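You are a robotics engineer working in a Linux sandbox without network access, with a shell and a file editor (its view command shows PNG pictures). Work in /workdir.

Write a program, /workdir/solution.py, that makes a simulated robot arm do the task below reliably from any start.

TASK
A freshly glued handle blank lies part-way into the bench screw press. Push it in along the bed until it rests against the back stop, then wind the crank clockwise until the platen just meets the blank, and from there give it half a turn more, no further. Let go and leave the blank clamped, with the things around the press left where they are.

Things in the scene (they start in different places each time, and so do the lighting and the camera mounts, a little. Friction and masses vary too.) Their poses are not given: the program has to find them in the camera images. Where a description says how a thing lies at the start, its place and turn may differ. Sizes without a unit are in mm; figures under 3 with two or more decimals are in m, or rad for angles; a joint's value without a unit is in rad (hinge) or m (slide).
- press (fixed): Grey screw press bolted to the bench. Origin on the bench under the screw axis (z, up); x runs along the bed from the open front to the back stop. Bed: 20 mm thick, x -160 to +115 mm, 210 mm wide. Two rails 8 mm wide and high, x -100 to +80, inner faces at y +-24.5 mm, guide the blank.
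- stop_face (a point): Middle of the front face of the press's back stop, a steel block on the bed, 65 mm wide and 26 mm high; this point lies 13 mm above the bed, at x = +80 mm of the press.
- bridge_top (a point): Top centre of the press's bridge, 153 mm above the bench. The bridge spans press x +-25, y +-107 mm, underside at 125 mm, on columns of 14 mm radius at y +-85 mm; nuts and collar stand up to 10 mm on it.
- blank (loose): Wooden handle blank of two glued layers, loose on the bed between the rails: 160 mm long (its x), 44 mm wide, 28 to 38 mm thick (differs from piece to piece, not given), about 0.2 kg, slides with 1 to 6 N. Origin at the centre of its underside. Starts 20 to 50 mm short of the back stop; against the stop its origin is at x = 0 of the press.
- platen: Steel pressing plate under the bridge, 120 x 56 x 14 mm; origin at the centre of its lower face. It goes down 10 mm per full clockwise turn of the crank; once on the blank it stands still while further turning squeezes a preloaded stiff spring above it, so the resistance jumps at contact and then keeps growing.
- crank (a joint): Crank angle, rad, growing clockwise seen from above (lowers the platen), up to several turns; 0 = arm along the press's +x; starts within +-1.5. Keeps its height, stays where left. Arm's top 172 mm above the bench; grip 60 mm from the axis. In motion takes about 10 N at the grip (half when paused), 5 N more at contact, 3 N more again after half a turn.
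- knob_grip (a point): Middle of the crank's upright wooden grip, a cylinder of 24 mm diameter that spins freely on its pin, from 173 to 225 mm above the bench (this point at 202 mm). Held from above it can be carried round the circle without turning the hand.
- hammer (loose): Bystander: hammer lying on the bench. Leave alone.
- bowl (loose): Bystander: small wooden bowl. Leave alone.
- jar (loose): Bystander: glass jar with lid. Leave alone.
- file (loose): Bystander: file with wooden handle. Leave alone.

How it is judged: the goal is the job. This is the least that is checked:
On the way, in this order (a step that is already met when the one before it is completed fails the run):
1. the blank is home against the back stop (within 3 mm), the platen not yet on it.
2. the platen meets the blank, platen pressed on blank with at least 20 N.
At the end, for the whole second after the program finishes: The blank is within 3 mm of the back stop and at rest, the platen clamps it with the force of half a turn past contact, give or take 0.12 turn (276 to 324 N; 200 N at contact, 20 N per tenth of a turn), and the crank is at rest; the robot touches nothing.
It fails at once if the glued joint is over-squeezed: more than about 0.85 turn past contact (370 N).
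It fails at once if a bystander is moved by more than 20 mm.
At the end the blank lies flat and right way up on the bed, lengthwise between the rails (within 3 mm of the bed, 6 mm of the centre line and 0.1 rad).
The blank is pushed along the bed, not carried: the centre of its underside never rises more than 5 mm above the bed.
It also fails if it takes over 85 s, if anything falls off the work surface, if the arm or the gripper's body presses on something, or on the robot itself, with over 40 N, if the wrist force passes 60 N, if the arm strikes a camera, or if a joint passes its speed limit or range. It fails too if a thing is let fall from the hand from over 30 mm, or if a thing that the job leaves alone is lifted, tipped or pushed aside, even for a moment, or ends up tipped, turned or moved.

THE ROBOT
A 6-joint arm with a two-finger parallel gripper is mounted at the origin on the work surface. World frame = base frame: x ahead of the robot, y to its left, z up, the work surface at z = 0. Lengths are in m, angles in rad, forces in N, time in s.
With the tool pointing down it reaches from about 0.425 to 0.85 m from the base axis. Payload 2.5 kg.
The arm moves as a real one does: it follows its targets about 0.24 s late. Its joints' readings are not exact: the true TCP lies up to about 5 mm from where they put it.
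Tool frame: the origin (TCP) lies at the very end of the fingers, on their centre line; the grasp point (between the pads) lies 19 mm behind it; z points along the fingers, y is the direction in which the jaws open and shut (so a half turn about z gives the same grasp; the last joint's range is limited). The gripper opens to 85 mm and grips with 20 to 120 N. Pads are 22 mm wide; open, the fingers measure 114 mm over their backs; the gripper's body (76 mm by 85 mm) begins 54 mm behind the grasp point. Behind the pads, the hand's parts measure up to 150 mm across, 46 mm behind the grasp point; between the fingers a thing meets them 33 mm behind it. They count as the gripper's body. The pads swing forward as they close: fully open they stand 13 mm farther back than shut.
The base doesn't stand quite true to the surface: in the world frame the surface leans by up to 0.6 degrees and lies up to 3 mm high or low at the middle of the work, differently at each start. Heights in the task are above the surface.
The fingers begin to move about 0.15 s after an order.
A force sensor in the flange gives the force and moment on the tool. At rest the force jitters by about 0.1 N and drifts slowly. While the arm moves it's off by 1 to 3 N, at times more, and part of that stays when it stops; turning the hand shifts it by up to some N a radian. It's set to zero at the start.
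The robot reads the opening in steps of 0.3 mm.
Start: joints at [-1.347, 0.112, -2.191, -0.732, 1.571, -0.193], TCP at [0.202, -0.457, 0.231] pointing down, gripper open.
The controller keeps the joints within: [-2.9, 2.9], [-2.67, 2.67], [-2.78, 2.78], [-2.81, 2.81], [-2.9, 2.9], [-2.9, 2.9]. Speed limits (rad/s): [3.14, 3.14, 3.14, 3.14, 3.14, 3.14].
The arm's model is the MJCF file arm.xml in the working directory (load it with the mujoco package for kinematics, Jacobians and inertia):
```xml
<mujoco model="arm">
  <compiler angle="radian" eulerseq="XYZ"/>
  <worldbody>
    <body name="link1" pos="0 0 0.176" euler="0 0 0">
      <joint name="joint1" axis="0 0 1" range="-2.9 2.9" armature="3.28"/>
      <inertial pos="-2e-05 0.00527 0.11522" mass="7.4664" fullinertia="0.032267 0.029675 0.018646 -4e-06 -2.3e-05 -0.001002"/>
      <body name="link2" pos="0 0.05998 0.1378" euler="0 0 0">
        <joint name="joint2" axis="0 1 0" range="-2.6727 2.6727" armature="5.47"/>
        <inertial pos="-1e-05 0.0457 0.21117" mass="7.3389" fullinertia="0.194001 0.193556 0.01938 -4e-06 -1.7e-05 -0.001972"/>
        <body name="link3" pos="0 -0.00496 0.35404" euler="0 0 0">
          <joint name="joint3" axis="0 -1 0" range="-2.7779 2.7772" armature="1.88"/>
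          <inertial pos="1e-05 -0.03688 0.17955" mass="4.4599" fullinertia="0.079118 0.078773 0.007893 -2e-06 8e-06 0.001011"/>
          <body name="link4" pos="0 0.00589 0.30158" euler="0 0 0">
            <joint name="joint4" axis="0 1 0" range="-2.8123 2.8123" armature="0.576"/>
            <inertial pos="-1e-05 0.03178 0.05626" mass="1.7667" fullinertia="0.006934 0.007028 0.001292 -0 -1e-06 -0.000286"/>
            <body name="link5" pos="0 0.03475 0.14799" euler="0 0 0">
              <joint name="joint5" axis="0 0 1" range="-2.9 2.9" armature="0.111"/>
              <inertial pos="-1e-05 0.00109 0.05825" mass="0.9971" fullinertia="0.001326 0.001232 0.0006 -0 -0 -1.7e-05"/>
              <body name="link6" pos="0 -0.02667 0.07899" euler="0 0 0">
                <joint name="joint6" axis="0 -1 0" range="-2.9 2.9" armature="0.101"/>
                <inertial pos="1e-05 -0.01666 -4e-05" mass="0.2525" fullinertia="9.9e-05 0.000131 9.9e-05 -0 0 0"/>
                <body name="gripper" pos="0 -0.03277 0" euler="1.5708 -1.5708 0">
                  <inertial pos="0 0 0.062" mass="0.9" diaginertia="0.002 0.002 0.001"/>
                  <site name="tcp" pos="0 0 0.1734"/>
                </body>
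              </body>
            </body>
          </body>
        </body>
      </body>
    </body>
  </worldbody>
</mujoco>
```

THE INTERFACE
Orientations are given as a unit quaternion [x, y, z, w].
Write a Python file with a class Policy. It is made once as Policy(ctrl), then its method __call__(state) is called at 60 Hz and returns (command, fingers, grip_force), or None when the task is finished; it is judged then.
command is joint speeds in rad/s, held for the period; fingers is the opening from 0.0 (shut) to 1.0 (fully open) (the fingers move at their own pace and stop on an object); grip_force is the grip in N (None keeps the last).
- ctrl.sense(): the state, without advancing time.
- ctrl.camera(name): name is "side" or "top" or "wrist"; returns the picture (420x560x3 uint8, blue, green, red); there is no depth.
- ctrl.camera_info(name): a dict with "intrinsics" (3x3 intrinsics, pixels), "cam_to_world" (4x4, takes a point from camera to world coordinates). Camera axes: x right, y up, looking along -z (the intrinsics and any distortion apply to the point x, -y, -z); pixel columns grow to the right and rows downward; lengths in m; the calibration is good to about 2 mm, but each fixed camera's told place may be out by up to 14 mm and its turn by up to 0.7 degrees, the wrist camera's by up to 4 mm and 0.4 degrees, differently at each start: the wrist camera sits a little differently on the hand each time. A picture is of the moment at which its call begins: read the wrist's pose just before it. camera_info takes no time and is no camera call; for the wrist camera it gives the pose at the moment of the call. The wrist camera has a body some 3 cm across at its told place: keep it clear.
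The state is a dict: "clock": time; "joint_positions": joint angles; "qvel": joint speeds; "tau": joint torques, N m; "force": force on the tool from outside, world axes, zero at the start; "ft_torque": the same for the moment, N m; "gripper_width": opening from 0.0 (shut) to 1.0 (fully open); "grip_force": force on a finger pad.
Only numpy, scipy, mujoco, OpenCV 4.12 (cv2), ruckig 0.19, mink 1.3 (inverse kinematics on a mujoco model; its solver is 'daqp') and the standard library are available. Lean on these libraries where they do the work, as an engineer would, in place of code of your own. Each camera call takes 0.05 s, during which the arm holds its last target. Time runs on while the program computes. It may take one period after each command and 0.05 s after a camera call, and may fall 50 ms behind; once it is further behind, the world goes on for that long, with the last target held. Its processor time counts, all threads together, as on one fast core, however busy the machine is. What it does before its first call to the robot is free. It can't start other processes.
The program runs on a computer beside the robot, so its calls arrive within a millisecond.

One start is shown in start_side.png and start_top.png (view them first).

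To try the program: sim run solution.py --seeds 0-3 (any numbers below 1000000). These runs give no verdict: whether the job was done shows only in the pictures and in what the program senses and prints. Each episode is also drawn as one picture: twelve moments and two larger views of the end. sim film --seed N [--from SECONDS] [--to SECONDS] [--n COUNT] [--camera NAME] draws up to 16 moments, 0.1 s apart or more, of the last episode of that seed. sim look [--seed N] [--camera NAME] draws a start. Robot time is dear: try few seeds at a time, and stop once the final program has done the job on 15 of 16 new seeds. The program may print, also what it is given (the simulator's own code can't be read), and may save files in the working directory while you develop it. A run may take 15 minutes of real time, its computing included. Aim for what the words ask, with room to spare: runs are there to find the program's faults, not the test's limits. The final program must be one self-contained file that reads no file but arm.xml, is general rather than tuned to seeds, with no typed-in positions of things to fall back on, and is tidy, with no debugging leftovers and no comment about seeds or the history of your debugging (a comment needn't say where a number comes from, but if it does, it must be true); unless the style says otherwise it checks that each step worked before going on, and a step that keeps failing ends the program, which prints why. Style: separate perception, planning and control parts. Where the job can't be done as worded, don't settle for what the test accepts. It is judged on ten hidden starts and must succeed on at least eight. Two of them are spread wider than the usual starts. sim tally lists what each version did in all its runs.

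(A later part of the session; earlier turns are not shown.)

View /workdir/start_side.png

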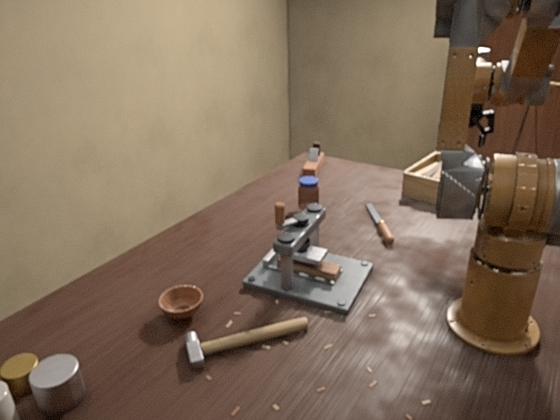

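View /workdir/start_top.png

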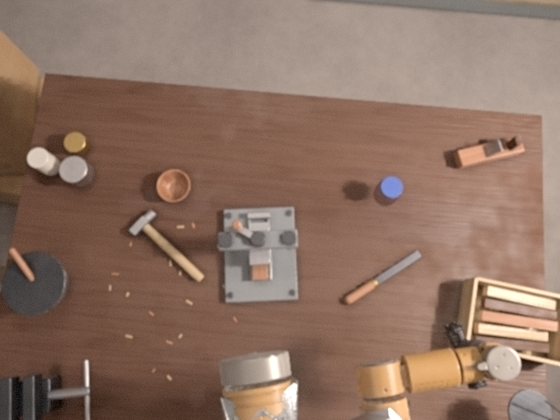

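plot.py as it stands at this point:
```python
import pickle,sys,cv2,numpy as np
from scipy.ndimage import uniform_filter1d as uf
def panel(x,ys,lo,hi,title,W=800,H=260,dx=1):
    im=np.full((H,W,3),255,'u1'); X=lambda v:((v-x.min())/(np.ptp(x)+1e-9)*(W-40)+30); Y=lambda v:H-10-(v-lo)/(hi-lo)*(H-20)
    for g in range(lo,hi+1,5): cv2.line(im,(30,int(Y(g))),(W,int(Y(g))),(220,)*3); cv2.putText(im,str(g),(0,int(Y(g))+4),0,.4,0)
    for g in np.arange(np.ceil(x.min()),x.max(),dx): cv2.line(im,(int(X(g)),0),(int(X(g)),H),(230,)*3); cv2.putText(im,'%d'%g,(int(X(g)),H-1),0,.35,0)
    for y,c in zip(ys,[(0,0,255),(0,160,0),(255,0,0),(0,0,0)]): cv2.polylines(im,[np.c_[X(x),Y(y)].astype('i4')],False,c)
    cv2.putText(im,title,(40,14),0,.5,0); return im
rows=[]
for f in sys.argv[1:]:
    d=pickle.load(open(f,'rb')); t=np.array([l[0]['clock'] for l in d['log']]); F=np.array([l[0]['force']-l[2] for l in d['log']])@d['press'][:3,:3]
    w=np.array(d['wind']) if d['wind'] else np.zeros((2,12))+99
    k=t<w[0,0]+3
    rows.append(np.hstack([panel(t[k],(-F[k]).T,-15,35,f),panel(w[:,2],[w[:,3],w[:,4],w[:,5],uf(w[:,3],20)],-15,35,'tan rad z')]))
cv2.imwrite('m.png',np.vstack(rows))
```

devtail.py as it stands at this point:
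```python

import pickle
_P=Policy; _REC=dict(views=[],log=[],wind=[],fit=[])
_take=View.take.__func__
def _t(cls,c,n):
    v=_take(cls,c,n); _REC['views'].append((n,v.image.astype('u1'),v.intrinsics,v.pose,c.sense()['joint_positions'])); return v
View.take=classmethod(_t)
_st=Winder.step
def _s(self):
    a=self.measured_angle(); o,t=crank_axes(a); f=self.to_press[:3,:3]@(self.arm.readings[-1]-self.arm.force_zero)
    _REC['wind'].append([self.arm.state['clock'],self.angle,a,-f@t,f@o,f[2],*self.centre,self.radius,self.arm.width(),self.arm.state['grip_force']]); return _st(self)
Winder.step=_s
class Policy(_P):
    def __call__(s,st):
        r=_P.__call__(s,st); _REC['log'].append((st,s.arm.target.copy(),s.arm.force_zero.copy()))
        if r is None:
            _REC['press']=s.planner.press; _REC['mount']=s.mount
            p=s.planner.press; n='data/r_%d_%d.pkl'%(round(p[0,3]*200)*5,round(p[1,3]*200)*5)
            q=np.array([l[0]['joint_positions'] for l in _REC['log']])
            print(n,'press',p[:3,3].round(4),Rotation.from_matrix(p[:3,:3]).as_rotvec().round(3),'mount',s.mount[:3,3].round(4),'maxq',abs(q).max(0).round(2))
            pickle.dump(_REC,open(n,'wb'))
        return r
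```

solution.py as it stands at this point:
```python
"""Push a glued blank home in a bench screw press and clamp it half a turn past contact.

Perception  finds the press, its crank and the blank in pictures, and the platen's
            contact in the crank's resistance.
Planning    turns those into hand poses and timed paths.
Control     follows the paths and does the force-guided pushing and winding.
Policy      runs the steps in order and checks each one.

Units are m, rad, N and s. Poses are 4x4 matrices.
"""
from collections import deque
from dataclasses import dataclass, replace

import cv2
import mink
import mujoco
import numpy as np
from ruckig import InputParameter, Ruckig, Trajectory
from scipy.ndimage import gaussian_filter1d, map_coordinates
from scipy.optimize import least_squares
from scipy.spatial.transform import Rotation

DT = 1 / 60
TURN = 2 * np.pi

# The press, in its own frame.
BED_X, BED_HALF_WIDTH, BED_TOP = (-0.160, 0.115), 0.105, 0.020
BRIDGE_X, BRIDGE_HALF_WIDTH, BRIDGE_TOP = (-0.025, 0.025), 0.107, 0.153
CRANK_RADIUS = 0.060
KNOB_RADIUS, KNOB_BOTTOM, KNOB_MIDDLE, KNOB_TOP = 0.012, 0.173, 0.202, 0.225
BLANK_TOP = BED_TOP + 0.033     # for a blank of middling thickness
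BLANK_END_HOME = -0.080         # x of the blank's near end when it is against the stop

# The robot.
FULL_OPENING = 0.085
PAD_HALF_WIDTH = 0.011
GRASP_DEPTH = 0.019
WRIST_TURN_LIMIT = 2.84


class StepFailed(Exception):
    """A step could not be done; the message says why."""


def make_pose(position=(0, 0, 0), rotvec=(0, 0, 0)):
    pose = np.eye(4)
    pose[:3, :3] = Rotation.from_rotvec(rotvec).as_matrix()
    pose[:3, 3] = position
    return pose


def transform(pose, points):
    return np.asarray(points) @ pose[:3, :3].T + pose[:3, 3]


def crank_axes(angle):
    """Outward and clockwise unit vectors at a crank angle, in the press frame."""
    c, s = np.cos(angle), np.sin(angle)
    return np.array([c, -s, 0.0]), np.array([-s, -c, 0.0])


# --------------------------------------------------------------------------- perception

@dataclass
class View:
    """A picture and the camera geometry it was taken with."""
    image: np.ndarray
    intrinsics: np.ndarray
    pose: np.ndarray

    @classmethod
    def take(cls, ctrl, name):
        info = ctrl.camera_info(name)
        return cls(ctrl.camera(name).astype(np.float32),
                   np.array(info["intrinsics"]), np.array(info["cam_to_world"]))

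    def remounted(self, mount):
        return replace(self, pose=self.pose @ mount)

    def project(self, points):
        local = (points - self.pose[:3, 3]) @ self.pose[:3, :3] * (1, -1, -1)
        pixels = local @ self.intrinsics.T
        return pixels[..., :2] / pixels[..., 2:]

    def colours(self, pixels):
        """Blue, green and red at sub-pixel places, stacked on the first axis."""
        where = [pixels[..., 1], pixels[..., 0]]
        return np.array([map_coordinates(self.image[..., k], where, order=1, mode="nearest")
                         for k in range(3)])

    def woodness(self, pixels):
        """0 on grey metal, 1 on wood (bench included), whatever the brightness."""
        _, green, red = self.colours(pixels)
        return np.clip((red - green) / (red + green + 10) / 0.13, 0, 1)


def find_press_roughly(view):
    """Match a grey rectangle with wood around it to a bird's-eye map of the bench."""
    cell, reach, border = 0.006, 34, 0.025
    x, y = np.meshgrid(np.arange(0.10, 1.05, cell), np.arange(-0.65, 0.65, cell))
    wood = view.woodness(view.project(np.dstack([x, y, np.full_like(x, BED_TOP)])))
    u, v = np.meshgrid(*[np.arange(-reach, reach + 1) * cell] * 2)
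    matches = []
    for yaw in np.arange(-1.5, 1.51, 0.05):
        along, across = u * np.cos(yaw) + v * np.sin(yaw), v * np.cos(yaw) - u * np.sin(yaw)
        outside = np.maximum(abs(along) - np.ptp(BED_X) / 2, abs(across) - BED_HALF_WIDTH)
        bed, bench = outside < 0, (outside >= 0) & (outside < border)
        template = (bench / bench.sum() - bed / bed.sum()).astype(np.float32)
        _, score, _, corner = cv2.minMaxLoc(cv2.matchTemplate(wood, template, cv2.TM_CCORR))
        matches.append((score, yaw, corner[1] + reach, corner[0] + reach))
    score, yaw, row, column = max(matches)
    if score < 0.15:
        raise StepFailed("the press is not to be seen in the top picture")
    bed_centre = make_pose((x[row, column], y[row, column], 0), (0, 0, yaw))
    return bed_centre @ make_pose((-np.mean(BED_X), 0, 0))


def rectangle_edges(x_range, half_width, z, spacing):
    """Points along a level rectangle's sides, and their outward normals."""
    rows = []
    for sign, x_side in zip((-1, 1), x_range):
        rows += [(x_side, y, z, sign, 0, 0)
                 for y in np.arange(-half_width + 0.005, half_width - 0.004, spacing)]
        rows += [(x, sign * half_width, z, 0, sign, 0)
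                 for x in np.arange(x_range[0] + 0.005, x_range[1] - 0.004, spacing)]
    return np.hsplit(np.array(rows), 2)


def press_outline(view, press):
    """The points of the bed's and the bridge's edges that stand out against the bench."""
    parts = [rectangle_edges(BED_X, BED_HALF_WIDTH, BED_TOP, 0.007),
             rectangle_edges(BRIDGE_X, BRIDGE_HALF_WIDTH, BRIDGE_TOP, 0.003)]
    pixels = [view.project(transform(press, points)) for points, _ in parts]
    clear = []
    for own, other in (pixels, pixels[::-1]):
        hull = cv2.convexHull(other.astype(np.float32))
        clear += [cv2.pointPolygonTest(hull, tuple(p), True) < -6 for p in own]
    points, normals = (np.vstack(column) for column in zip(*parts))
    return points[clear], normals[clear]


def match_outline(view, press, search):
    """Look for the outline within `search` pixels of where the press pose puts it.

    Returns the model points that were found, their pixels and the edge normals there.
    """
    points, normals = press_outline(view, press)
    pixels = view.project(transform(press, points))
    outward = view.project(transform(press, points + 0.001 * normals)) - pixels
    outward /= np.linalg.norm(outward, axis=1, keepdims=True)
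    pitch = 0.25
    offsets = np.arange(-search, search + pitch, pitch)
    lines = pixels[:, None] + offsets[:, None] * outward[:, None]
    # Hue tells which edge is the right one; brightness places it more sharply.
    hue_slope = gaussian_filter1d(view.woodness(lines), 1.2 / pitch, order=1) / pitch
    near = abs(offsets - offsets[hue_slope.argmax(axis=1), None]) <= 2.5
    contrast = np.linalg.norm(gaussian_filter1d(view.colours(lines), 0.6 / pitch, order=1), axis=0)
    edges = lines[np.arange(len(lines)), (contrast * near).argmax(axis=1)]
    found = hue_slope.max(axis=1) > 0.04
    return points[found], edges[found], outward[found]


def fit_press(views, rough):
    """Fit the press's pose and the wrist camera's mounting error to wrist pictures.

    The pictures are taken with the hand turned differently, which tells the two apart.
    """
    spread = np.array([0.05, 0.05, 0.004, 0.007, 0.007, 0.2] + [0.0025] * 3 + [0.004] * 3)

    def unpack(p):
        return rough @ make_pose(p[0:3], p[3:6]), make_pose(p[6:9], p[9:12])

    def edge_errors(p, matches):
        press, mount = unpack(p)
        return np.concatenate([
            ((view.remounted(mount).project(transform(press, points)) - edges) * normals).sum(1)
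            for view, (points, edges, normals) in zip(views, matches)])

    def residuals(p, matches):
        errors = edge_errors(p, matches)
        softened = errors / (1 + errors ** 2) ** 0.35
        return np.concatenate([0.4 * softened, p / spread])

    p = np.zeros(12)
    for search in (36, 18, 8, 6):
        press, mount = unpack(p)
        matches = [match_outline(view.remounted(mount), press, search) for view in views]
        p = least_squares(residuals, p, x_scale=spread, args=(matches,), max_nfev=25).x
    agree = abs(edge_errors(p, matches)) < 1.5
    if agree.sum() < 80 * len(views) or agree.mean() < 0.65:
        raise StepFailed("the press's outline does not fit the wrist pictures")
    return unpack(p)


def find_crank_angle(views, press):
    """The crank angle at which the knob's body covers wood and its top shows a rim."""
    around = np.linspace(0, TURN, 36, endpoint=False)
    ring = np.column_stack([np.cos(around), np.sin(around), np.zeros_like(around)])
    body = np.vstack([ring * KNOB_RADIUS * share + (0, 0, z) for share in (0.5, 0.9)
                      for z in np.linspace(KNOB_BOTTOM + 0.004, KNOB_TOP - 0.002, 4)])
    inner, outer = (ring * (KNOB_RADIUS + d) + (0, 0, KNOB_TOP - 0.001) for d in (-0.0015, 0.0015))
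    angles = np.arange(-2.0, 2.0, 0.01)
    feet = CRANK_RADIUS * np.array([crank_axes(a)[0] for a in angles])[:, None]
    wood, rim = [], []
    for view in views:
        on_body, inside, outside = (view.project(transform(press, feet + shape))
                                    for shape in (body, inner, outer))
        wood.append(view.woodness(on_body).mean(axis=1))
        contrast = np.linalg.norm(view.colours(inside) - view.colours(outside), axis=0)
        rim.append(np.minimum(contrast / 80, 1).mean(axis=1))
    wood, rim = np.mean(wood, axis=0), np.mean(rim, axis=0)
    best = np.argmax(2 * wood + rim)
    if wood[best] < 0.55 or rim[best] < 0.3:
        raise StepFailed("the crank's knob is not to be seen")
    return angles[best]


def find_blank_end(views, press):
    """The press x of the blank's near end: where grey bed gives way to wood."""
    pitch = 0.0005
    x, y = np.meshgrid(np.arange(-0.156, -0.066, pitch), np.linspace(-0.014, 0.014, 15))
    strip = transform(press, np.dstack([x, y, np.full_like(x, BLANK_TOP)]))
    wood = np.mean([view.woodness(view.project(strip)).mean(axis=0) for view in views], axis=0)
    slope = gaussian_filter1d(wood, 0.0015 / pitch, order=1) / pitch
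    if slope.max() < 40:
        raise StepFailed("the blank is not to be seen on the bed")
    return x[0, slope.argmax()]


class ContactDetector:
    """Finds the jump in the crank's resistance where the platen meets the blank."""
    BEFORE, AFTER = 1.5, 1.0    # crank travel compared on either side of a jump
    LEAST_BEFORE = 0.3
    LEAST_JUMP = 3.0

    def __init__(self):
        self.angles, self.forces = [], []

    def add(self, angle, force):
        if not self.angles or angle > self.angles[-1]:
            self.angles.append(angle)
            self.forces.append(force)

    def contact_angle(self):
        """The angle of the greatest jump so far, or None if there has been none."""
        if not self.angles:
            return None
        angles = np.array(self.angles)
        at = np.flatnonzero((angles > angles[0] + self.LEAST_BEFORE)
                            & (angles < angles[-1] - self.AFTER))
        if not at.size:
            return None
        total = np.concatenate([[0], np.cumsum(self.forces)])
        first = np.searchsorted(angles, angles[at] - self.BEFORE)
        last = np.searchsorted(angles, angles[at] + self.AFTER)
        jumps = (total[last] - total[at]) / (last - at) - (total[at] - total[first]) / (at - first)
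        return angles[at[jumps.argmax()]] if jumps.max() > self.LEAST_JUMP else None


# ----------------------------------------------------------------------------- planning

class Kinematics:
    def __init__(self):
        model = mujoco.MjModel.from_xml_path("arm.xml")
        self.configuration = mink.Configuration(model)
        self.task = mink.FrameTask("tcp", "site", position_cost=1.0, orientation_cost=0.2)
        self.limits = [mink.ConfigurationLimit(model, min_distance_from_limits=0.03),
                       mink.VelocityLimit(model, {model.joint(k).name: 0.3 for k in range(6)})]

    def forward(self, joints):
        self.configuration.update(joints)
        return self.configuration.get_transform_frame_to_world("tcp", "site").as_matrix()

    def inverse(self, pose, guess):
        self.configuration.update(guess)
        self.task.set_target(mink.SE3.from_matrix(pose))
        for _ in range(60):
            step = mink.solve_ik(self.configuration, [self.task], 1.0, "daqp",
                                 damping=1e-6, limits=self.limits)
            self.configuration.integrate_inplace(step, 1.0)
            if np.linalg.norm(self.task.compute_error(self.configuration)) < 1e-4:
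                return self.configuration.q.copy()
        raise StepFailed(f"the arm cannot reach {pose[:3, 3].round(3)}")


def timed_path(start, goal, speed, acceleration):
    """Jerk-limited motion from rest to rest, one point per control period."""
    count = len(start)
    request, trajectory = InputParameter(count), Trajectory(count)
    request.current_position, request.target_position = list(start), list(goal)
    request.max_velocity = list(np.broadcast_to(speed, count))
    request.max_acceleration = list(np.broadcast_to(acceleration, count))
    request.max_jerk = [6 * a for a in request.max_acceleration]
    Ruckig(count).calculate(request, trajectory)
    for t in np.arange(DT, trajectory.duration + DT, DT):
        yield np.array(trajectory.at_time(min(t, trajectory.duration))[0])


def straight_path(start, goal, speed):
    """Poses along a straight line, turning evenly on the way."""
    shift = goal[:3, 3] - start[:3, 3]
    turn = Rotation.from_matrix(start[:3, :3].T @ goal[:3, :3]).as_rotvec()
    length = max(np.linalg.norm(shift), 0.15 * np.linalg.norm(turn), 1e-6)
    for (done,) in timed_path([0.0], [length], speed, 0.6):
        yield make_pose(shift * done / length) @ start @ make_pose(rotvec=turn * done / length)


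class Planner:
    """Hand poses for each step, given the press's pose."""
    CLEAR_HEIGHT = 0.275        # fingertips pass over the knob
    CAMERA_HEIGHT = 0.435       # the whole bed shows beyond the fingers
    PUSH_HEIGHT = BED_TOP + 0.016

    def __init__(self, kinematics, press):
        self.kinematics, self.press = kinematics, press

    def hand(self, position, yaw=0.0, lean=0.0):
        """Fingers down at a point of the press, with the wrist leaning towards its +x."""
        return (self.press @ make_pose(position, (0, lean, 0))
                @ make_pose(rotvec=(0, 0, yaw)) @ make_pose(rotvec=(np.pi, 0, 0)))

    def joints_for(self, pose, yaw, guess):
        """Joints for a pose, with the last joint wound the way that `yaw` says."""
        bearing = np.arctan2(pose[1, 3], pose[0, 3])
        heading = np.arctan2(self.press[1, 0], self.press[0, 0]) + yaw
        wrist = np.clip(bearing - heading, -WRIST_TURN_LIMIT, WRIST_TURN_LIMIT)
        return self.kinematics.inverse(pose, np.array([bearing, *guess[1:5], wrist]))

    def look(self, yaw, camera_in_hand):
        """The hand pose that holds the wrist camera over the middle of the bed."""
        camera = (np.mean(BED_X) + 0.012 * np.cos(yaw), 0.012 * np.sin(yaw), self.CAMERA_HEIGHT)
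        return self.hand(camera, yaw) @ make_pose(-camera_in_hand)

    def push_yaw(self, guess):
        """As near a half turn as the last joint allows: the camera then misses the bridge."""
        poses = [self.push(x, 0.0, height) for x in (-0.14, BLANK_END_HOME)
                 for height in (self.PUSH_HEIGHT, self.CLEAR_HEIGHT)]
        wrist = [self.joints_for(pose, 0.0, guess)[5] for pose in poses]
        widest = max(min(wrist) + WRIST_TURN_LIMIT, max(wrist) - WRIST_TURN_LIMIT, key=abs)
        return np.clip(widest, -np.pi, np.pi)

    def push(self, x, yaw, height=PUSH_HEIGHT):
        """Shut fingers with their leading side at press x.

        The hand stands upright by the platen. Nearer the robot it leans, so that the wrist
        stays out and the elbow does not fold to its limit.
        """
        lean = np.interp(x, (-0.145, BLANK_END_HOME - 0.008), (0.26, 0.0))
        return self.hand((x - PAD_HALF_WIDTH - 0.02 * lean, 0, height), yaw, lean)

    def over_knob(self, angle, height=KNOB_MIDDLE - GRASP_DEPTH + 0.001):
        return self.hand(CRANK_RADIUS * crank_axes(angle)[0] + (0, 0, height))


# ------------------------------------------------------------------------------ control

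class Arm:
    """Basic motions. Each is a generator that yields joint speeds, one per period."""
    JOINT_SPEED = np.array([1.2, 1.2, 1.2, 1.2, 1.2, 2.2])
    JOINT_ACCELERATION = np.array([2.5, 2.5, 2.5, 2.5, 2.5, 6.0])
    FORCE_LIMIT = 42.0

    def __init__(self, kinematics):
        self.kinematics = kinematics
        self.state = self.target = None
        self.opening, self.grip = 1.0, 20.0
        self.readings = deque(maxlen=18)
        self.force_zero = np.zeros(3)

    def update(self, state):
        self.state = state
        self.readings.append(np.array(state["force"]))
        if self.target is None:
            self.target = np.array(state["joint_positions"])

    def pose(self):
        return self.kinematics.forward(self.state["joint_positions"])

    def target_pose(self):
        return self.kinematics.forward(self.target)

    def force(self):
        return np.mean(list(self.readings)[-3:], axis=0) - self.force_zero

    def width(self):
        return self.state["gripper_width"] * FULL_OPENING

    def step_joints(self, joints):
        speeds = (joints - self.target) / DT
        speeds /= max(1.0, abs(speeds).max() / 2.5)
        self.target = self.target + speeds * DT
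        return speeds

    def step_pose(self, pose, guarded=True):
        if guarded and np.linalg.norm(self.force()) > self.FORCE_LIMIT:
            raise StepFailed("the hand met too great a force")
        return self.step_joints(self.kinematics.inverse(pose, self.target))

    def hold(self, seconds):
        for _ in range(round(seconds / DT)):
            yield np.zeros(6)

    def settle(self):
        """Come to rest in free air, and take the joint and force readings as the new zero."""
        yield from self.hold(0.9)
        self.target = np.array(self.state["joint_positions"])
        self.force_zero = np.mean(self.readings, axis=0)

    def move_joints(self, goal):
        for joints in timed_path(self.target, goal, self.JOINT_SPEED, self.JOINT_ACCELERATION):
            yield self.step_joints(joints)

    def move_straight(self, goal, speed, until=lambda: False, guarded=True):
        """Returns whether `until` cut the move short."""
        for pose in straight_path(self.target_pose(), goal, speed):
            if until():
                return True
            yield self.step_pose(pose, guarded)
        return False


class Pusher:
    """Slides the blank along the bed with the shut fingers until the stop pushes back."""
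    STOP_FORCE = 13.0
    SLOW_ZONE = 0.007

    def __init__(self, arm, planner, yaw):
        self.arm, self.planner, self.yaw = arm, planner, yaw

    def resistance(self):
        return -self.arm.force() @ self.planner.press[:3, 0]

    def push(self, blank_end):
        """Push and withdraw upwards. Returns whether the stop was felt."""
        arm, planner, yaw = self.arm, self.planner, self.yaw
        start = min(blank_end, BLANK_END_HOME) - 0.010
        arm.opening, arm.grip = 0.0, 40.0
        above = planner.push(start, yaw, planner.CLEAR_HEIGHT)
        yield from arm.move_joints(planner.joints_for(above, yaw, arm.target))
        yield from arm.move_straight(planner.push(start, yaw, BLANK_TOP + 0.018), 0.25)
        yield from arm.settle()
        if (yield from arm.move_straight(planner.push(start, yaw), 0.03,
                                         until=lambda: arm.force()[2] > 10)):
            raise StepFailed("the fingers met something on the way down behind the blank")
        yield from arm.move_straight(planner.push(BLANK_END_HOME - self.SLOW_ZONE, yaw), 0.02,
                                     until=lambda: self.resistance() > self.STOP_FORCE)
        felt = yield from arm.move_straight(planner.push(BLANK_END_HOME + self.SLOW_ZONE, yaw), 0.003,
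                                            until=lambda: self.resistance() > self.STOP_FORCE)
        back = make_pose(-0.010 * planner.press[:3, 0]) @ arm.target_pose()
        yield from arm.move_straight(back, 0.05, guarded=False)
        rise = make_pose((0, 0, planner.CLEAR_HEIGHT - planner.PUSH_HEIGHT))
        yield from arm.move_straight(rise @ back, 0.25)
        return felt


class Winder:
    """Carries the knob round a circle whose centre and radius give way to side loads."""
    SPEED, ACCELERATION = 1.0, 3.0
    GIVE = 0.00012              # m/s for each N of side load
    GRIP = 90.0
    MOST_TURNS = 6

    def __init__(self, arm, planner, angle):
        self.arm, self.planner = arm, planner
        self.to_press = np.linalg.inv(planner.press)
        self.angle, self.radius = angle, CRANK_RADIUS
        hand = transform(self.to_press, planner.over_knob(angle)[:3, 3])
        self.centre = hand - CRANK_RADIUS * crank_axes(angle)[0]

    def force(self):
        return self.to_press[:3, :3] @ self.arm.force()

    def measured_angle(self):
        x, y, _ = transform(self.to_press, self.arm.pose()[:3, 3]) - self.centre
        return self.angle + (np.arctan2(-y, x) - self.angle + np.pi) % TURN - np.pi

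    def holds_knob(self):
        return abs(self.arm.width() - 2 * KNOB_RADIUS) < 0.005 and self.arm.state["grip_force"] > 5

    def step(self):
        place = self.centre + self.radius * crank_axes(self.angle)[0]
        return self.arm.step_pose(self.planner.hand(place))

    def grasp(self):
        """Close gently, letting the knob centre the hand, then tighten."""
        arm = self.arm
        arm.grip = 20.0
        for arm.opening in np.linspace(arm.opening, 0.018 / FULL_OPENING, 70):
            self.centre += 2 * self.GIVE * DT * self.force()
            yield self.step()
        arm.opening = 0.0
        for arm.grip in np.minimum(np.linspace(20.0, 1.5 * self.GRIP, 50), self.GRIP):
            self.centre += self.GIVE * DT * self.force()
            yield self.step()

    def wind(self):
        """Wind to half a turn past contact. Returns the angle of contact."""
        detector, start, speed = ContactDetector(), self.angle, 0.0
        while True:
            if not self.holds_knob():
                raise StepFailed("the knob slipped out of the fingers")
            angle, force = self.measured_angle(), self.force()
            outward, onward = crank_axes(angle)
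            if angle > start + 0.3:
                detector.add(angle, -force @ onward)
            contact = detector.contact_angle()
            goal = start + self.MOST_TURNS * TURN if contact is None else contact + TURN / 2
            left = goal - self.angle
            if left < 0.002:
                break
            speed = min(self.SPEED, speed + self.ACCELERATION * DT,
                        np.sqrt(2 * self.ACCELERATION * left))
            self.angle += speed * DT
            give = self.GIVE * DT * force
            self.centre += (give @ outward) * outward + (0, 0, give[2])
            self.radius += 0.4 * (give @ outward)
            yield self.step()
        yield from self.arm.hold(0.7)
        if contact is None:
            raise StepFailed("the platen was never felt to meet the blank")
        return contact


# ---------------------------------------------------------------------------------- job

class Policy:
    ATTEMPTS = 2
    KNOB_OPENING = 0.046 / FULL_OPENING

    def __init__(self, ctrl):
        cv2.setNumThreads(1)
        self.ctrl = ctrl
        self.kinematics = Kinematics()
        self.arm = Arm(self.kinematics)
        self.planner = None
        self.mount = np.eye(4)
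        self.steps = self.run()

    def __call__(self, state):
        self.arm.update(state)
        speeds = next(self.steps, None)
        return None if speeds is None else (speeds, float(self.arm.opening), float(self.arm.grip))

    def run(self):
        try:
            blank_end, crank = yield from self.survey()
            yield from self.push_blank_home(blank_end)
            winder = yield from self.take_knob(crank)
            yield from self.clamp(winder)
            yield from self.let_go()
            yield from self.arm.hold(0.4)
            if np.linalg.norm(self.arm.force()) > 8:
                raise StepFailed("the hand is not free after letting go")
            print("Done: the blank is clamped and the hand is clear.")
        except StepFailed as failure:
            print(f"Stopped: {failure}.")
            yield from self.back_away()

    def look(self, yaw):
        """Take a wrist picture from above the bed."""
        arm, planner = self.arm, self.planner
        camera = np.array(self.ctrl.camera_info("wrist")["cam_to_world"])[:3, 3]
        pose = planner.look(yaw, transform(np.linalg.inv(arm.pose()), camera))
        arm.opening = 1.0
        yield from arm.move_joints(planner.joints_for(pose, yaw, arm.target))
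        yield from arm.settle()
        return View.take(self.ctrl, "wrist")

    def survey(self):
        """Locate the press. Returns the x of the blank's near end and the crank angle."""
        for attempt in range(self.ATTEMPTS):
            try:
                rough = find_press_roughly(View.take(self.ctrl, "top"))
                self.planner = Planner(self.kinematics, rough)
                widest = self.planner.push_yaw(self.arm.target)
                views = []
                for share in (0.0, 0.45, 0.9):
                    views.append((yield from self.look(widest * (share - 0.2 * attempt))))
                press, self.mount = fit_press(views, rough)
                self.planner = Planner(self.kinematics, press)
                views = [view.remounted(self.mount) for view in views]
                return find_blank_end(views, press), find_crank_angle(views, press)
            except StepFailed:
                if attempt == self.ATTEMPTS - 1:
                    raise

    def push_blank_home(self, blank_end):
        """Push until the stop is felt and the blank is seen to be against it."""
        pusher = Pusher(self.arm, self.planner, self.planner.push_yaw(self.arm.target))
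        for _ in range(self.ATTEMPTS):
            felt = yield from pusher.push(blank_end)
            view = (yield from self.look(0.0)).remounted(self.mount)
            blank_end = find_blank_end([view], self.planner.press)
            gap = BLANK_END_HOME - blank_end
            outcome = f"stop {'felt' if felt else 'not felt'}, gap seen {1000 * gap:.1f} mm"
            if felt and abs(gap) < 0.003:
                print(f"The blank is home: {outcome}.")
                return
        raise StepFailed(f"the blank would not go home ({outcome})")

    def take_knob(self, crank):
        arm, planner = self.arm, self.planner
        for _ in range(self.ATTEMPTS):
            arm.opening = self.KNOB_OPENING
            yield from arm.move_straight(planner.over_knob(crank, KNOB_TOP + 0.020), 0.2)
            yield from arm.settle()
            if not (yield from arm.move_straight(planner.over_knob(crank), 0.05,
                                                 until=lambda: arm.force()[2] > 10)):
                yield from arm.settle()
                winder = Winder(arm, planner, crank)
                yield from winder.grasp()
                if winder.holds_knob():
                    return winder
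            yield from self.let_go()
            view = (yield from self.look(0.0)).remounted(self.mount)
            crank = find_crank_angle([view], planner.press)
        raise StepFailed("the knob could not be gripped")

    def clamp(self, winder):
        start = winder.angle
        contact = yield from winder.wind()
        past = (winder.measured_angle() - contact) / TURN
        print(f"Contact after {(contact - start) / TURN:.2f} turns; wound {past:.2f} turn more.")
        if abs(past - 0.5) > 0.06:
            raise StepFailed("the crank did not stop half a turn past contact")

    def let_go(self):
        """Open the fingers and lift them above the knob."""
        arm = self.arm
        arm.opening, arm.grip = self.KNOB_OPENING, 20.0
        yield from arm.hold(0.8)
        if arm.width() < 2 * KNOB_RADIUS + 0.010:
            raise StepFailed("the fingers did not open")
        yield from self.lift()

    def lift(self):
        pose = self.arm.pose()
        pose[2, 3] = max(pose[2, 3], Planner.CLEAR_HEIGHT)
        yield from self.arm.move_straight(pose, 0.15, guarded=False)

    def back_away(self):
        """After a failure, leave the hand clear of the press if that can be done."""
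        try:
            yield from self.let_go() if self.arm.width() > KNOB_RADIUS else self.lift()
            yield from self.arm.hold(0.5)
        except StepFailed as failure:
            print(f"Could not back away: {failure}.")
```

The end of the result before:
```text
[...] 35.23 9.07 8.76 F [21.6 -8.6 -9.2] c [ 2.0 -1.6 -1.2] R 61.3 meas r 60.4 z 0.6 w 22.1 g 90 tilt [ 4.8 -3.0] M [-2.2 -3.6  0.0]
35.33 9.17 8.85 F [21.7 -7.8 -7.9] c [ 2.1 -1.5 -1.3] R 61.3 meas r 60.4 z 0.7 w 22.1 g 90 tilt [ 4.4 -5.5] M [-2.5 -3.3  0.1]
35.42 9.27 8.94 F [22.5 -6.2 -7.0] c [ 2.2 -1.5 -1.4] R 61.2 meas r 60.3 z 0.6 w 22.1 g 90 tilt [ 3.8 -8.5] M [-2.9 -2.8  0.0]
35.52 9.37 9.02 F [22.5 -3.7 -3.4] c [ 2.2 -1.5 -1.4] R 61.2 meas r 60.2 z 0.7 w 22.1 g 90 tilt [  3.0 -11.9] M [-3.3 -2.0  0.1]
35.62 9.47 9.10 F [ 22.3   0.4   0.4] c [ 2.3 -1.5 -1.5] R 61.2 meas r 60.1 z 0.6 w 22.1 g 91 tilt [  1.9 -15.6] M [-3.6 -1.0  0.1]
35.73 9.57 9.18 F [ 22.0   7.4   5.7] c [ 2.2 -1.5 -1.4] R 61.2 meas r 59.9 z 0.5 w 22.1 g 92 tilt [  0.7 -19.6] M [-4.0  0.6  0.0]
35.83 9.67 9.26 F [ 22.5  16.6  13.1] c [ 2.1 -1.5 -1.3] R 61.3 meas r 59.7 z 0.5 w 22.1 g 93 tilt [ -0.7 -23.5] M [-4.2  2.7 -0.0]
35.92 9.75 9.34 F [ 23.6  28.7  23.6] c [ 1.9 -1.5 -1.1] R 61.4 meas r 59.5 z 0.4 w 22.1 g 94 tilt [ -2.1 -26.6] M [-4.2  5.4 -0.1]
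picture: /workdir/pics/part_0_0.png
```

```bash
cd /workdir; cat > ident.py <<'E'
from solution import *
import pickle,sys
from scipy.signal import lfilter
np.set_printoptions(precision=4,suppress=True,linewidth=200)
exec(open('plot.py').read().split('rows=[]')[0])
d=pickle.load(open(sys.argv[1],'rb'));w=np.array(d['wind']);L=d['log']
t=np.array([l[0]['clock'] for l in L]);q=np.array([l[0]['joint_positions'] for l in L]);c=np.array([l[1] for l in L])
F=np.array([l[0]['force'] for l in L]);M=np.array([l[0]['ft_torque'] for l in L]);tau=np.array([l[0]['tau'] for l in L])
def lag(t,c,D,T):
    g=np.arange(t[0],t[-1],.002);x=np.interp(g-D,t+DT,c)-c[0];a=np.exp(-.002/T);return np.interp(t,g,lfilter([1-a],[1,-a],x))+c[0]
k=(t>2.4)&(t<4.3)
for j in (0,5):
    r=least_squares(lambda p:lag(t[k],c[k,j],*p)-q[k,j],[.1,.12]);print(j,r.x,r.fun.std())
D,T=r.x
k=(t>=w[0,0])&(t<=w[-1,0]);t,q,c,F,M=t[k],q[k],c[k],F[k],M[k];F=F-F[:20].mean(0);M=M-M[:20].mean(0)
m=mujoco.MjModel.from_xml_path('arm.xml');dd=mujoco.MjData(m);te=[]
for i in range(len(t)):
    dd.qpos[:]=q[i];mujoco.mj_forward(m,dd);jp=np.zeros((3,6));jr=jp.copy();mujoco.mj_jacBody(m,dd,jp,jr,m.body('gripper').id);te.append(jp.T@F[i]+jr.T@M[i])
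te=np.array(te);P=[];C=[]
for j in range(6):
    l=lag(t,c[:,j],D,T);e=q[:,j]-l;v=np.gradient(l,t)
    A=np.c_[te[:,j],np.tanh(v/.005),v,np.ones(len(t))];x=np.linalg.lstsq(A,e)[0];print(j,x*1e3,(e-A@x).std()*1e3,e.std()*1e3);C.append(x[0])
    s=1 if j==4 else 5
    P.append(panel(t,[e*1e3*s,A@x*1e3*s,te[:,j]],-30,30,'j%d'%(j+1)))
mujoco.mj_jacSite(m,dd,jp,jr,0);R=d['press'][:3,:3];print(R.T@jp@np.diag(C)@jp.T@R*1e3)
cv2.imwrite('m.png',np.vstack([np.hstack(P[i:i+2]) for i in (0,2,4)]))
E
python ident.py data/r_565_-150.pkl
```

View /workdir/m.png

```text
0 [0.1094 0.1219] 0.00020153958795874594
5 [0.0974 0.1388] 0.001321237249070968
0 [ 0.545  -0.5318 -7.4273  0.7808] 0.4085082937220369 3.0694470862118215
1 [ 0.5557 -0.95   -3.4036  0.2688] 0.7966945359236451 2.1997193211868487
2 [ 0.2157 -1.673  -5.7865 -0.9734] 0.7822458335735357 2.897176104359847
3 [ 1.3076 -1.1127 -4.5922 -0.1278] 0.2608910160872785 1.2173742096594578
4 [ 4.3772e+00 -1.4336e+06  2.8670e+08  2.9867e+00] 1.308391657728142 7.612554964742434
5 [-9.092  -0.6646 -1.4909 -0.0771] 0.30429709033822633 0.7432520412194369
[[ 0.1319  0.028   0.1436]
 [ 0.028   0.3815 -0.0363]
 [ 0.1436 -0.0363  0.2531]]
```

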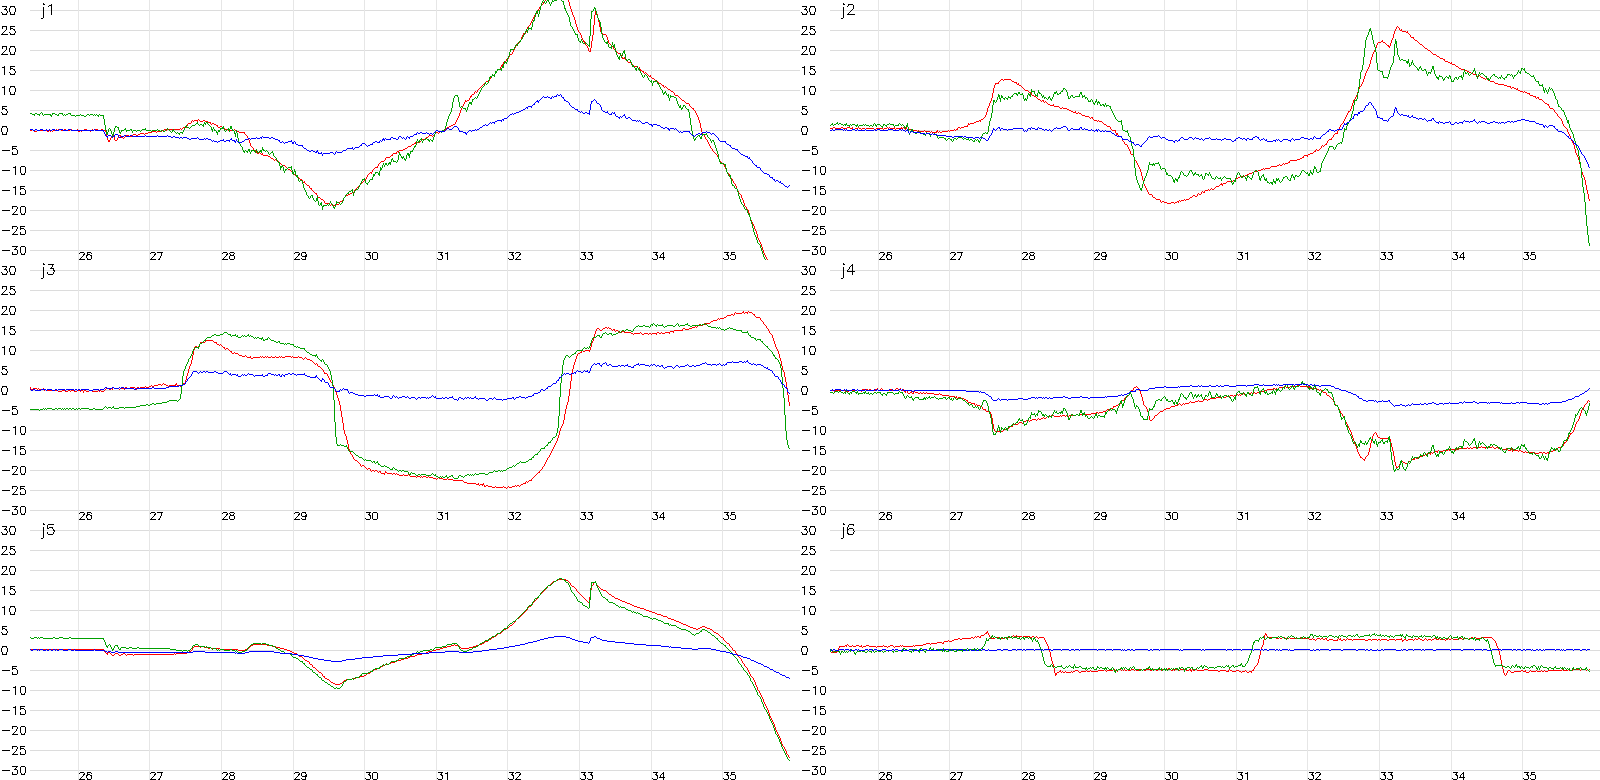

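```bash
cd /workdir; cat >> ident.py <<'E'
tau=tau[k];G=[]
for i in range(len(t)):
    dd.qpos[:]=q[i];mujoco.mj_forward(m,dd);G.append(dd.qfrc_bias.copy())
G=np.array(G)
for j in range(6):
    l=lag(t,c[:,j],.1094,.1219);e=q[:,j]-l;v=np.gradient(l,t)
    A=np.c_[G[:,j]-tau[:,j],v*(j!=4),np.ones(len(t))];x=np.linalg.lstsq(A,e)[0];print('tau',j,x*1e3,(e-A@x).std()*1e3)
E
python ident.py data/r_565_-150.pkl | grep tau; grep -n "GIVE" solution.py
```

View /workdir/pics/film_6_0.png

```text
tau 0 [ 0.4698 -6.5023  0.7335] 0.4951754952343144
tau 1 [ 0.2385 -7.0745  0.3438] 0.9150973246415923
tau 2 [ 0.6362 -4.5169 -1.7473] 0.7143340235797538
tau 3 [ 0.7237 11.864  -0.9119] 0.48402305379758054
tau 4 [5.2834 0.     3.1473] 1.1852695997794735
tau 5 [  0.89   -10.1816  -0.0116] 0.39288206372178897
459:    GIVE = 0.00012              # m/s for each N of side load
489:            self.centre += 2 * self.GIVE * DT * self.force()
493:            self.centre += self.GIVE * DT * self.force()
514:            give = self.GIVE * DT * force
```

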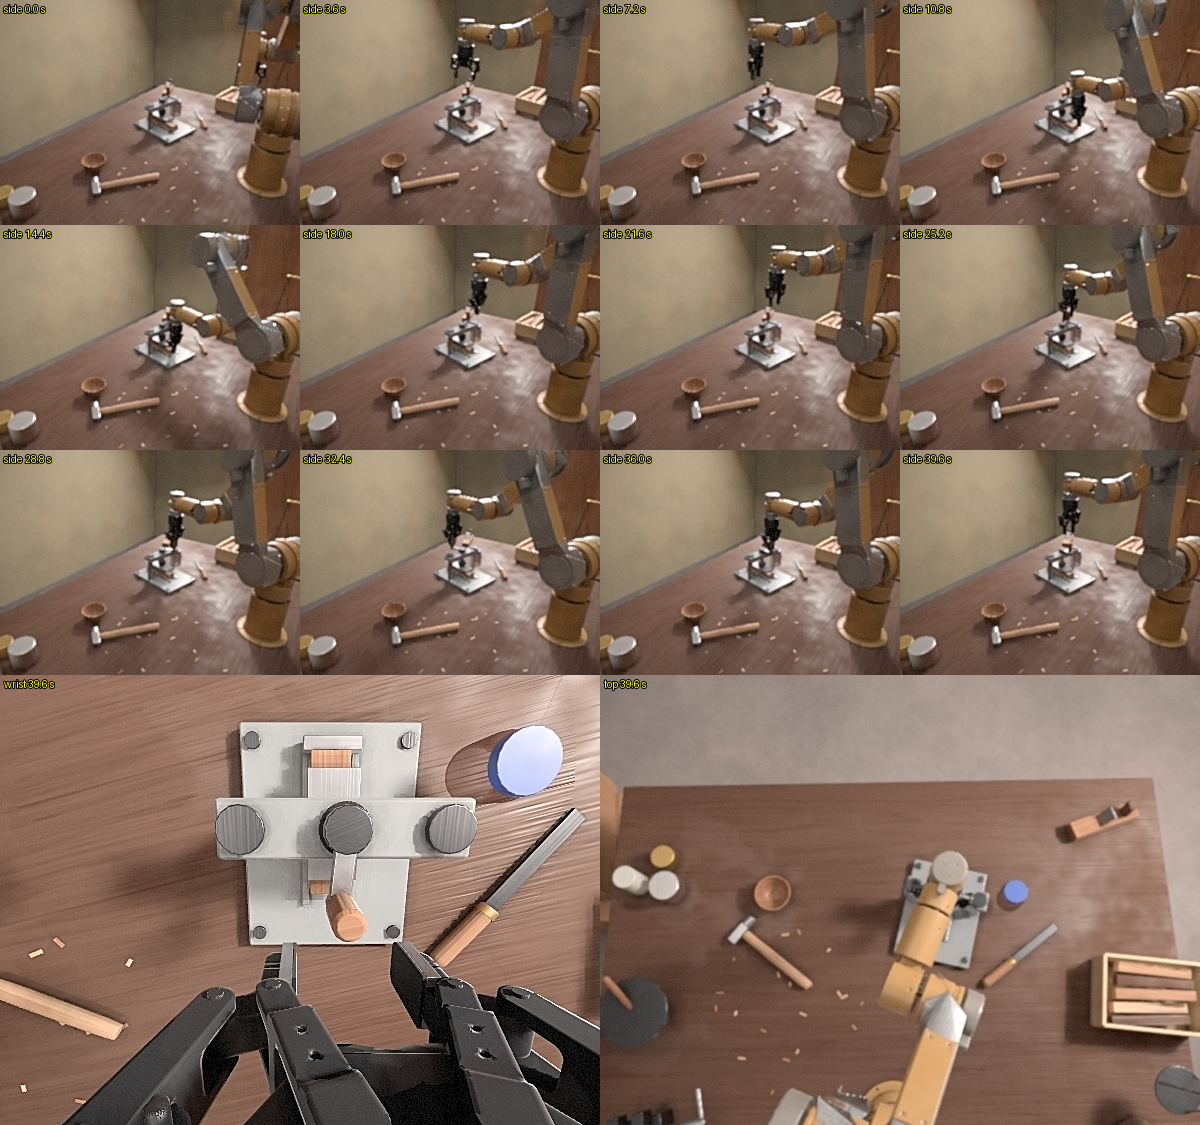

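```bash
cd /workdir; cat > ed1.py <<'E'
s=open('solution.py').read()
def rep(a,b):
    global s
    assert s.count(a)==1,a
    s=s.replace(a,b)
rep('''WRIST_TURN_LIMIT = 2.84
''','''WRIST_TURN_LIMIT = 2.84
JOINT_COMPLIANCE = np.array([0.55, 0.5, 0.5, 1.3, 4.8, 4.8]) / 1000     # rad per N m, roughly
''')
rep('''    def inverse(self, pose, guess):''','''    def grasp_jacobian(self, joints):
        """World velocity of the grasp point for each joint's speed."""
        point = transform(self.forward(joints), (0, 0, -GRASP_DEPTH))
        model, jacobian = self.configuration.model, np.zeros((3, 6))
        mujoco.mj_jac(model, self.configuration.data, jacobian, None, point, model.body("gripper").id)
        return jacobian

    def inverse(self, pose, guess):''')
rep('''    def step_pose(self, pose, guarded=True):
''','''    def step_pose(self, pose, guarded=True, joint_lead=0.0):
''')
rep("self.kinematics.inverse(pose, self.target))","self.kinematics.inverse(pose, self.target) + joint_lead)")
rep('''    """Carries the knob round a circle whose centre and radius give way to side loads."""
    SPEED, ACCELERATION = 1.0, 3.0
    GIVE = 0.00012              # m/s for each N of side load
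''','''    """Carries the knob round a circle whose centre and radius give way to side loads.

    The arm is much softer in some directions than in others, so the crank's drag would
    bend it off the circle. The joint targets lead by as much as the drag bends them back.
    """
    SPEED, ACCELERATION = 0.9, 3.0
    GIVE_RATE = 2.0             # 1/s, at which side loads are shed
    DRAG_TIME, MOST_DRAG = 0.4, 28.0
''')
rep('''        self.angle, self.radius = angle, CRANK_RADIUS
''','''        self.angle, self.radius, self.drag = angle, CRANK_RADIUS, 0.0
''')
rep('''    def step(self):
        place = self.centre + self.radius * crank_axes(self.angle)[0]
        return self.arm.step_pose(self.planner.hand(place))
''','''    def step(self, side_load):
        """Give way to a side load, and aim at the present angle on the circle."""
        jacobian = self.to_press[:3, :3] @ self.arm.kinematics.grasp_jacobian(self.arm.target)
        bend = JOINT_COMPLIANCE[:, None] * jacobian.T
        outward, onward = crank_axes(self.angle)
        give = self.GIVE_RATE * DT * jacobian @ bend @ side_load
        self.centre += give
        self.radius += 0.15 * (give @ outward)
        pose = self.planner.hand(self.centre + self.radius * outward)
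        return self.arm.step_pose(pose, joint_lead=bend @ onward * self.drag)
''')
rep('''            self.centre += 2 * self.GIVE * DT * self.force()
            yield self.step()''','''            yield self.step(self.force())''')
rep('''            self.centre += self.GIVE * DT * self.force()
            yield self.step()''','''            yield self.step(self.force())''')
rep('''            outward, onward = crank_axes(angle)
            if angle > start + 0.3:
                detector.add(angle, -force @ onward)
''','''            onward = crank_axes(angle)[1]
            resistance = -force @ onward
            if angle > start + 0.3:
                detector.add(angle, resistance)
''')
rep('''            give = self.GIVE * DT * force
            self.centre += (give @ outward) * outward + (0, 0, give[2])
            self.radius += 0.4 * (give @ outward)
            yield self.step()
        yield from self.arm.hold(0.7)
''','''            self.drag += (np.clip(resistance, 0, self.MOST_DRAG) - self.drag) * DT / self.DRAG_TIME
            yield self.step(force + resistance * onward)
        for self.drag in np.linspace(self.drag, 0, 20):
            yield self.step(np.zeros(3))
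        yield from self.arm.hold(0.5)
''')
rep("STOP_FORCE = 13.0","STOP_FORCE = 12.0")
open('solution.py','w').write(s)
E
grep -q JOINT_COMPLIANCE solution.py || python ed1.py; sed -i 's/def _s(self):/def _s(self,x):/; s/return _st(self)$/return _st(self,x)/' devtail.py; rm data/r_*
cat solution.py devtail.py > dev.py; sim run dev.py --seeds 0,3; python plot.py data/r_*
```

View /workdir/m.png

```text
seed 0: ran (41.41 s, 0.23 s of it while the program computed)
  peaks (forces smoothed over 0.04 s; joint_speed as a share of its limit): {'wrist_N': 27.23, 'joint_speed': 0.7}
  printed:
    The blank is home: stop felt, gap seen 0.5 mm.
    Contact after 0.86 turns; wound 0.49 turn more.
    Done: the blank is clamped and the hand is clear.
    data/r_565_-150.pkl press [ 0.563  -0.1511  0.0013] [ 0.004 -0.002 -0.242] mount [0.0011 0.0023 0.0001] maxq [1.35 0.76 2.38 1.55 1.58 2.84]
seed 3: ran (44.64 s, 0.24 s of it while the program computed)
  peaks (forces smoothed over 0.04 s; joint_speed as a share of its limit): {'wrist_N': 25.88, 'joint_speed': 0.7}
  printed:
    The blank is home: stop felt, gap seen -0.0 mm.
    Contact after 1.05 turns; wound 0.49 turn more.
    Done: the blank is clamped and the hand is clear.
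    data/r_495_-40.pkl press [ 0.4951 -0.0404 -0.0021] [ 0.001 -0.011  0.039] mount [0.0014 0.0003 0.0009] maxq [1.35 0.86 2.68 1.96 1.58 2.76]
seed 0 drawn, picture: /workdir/pics/film_8_0.png
seed 3 drawn, picture: /workdir/pics/film_8_3.png
2 run
```

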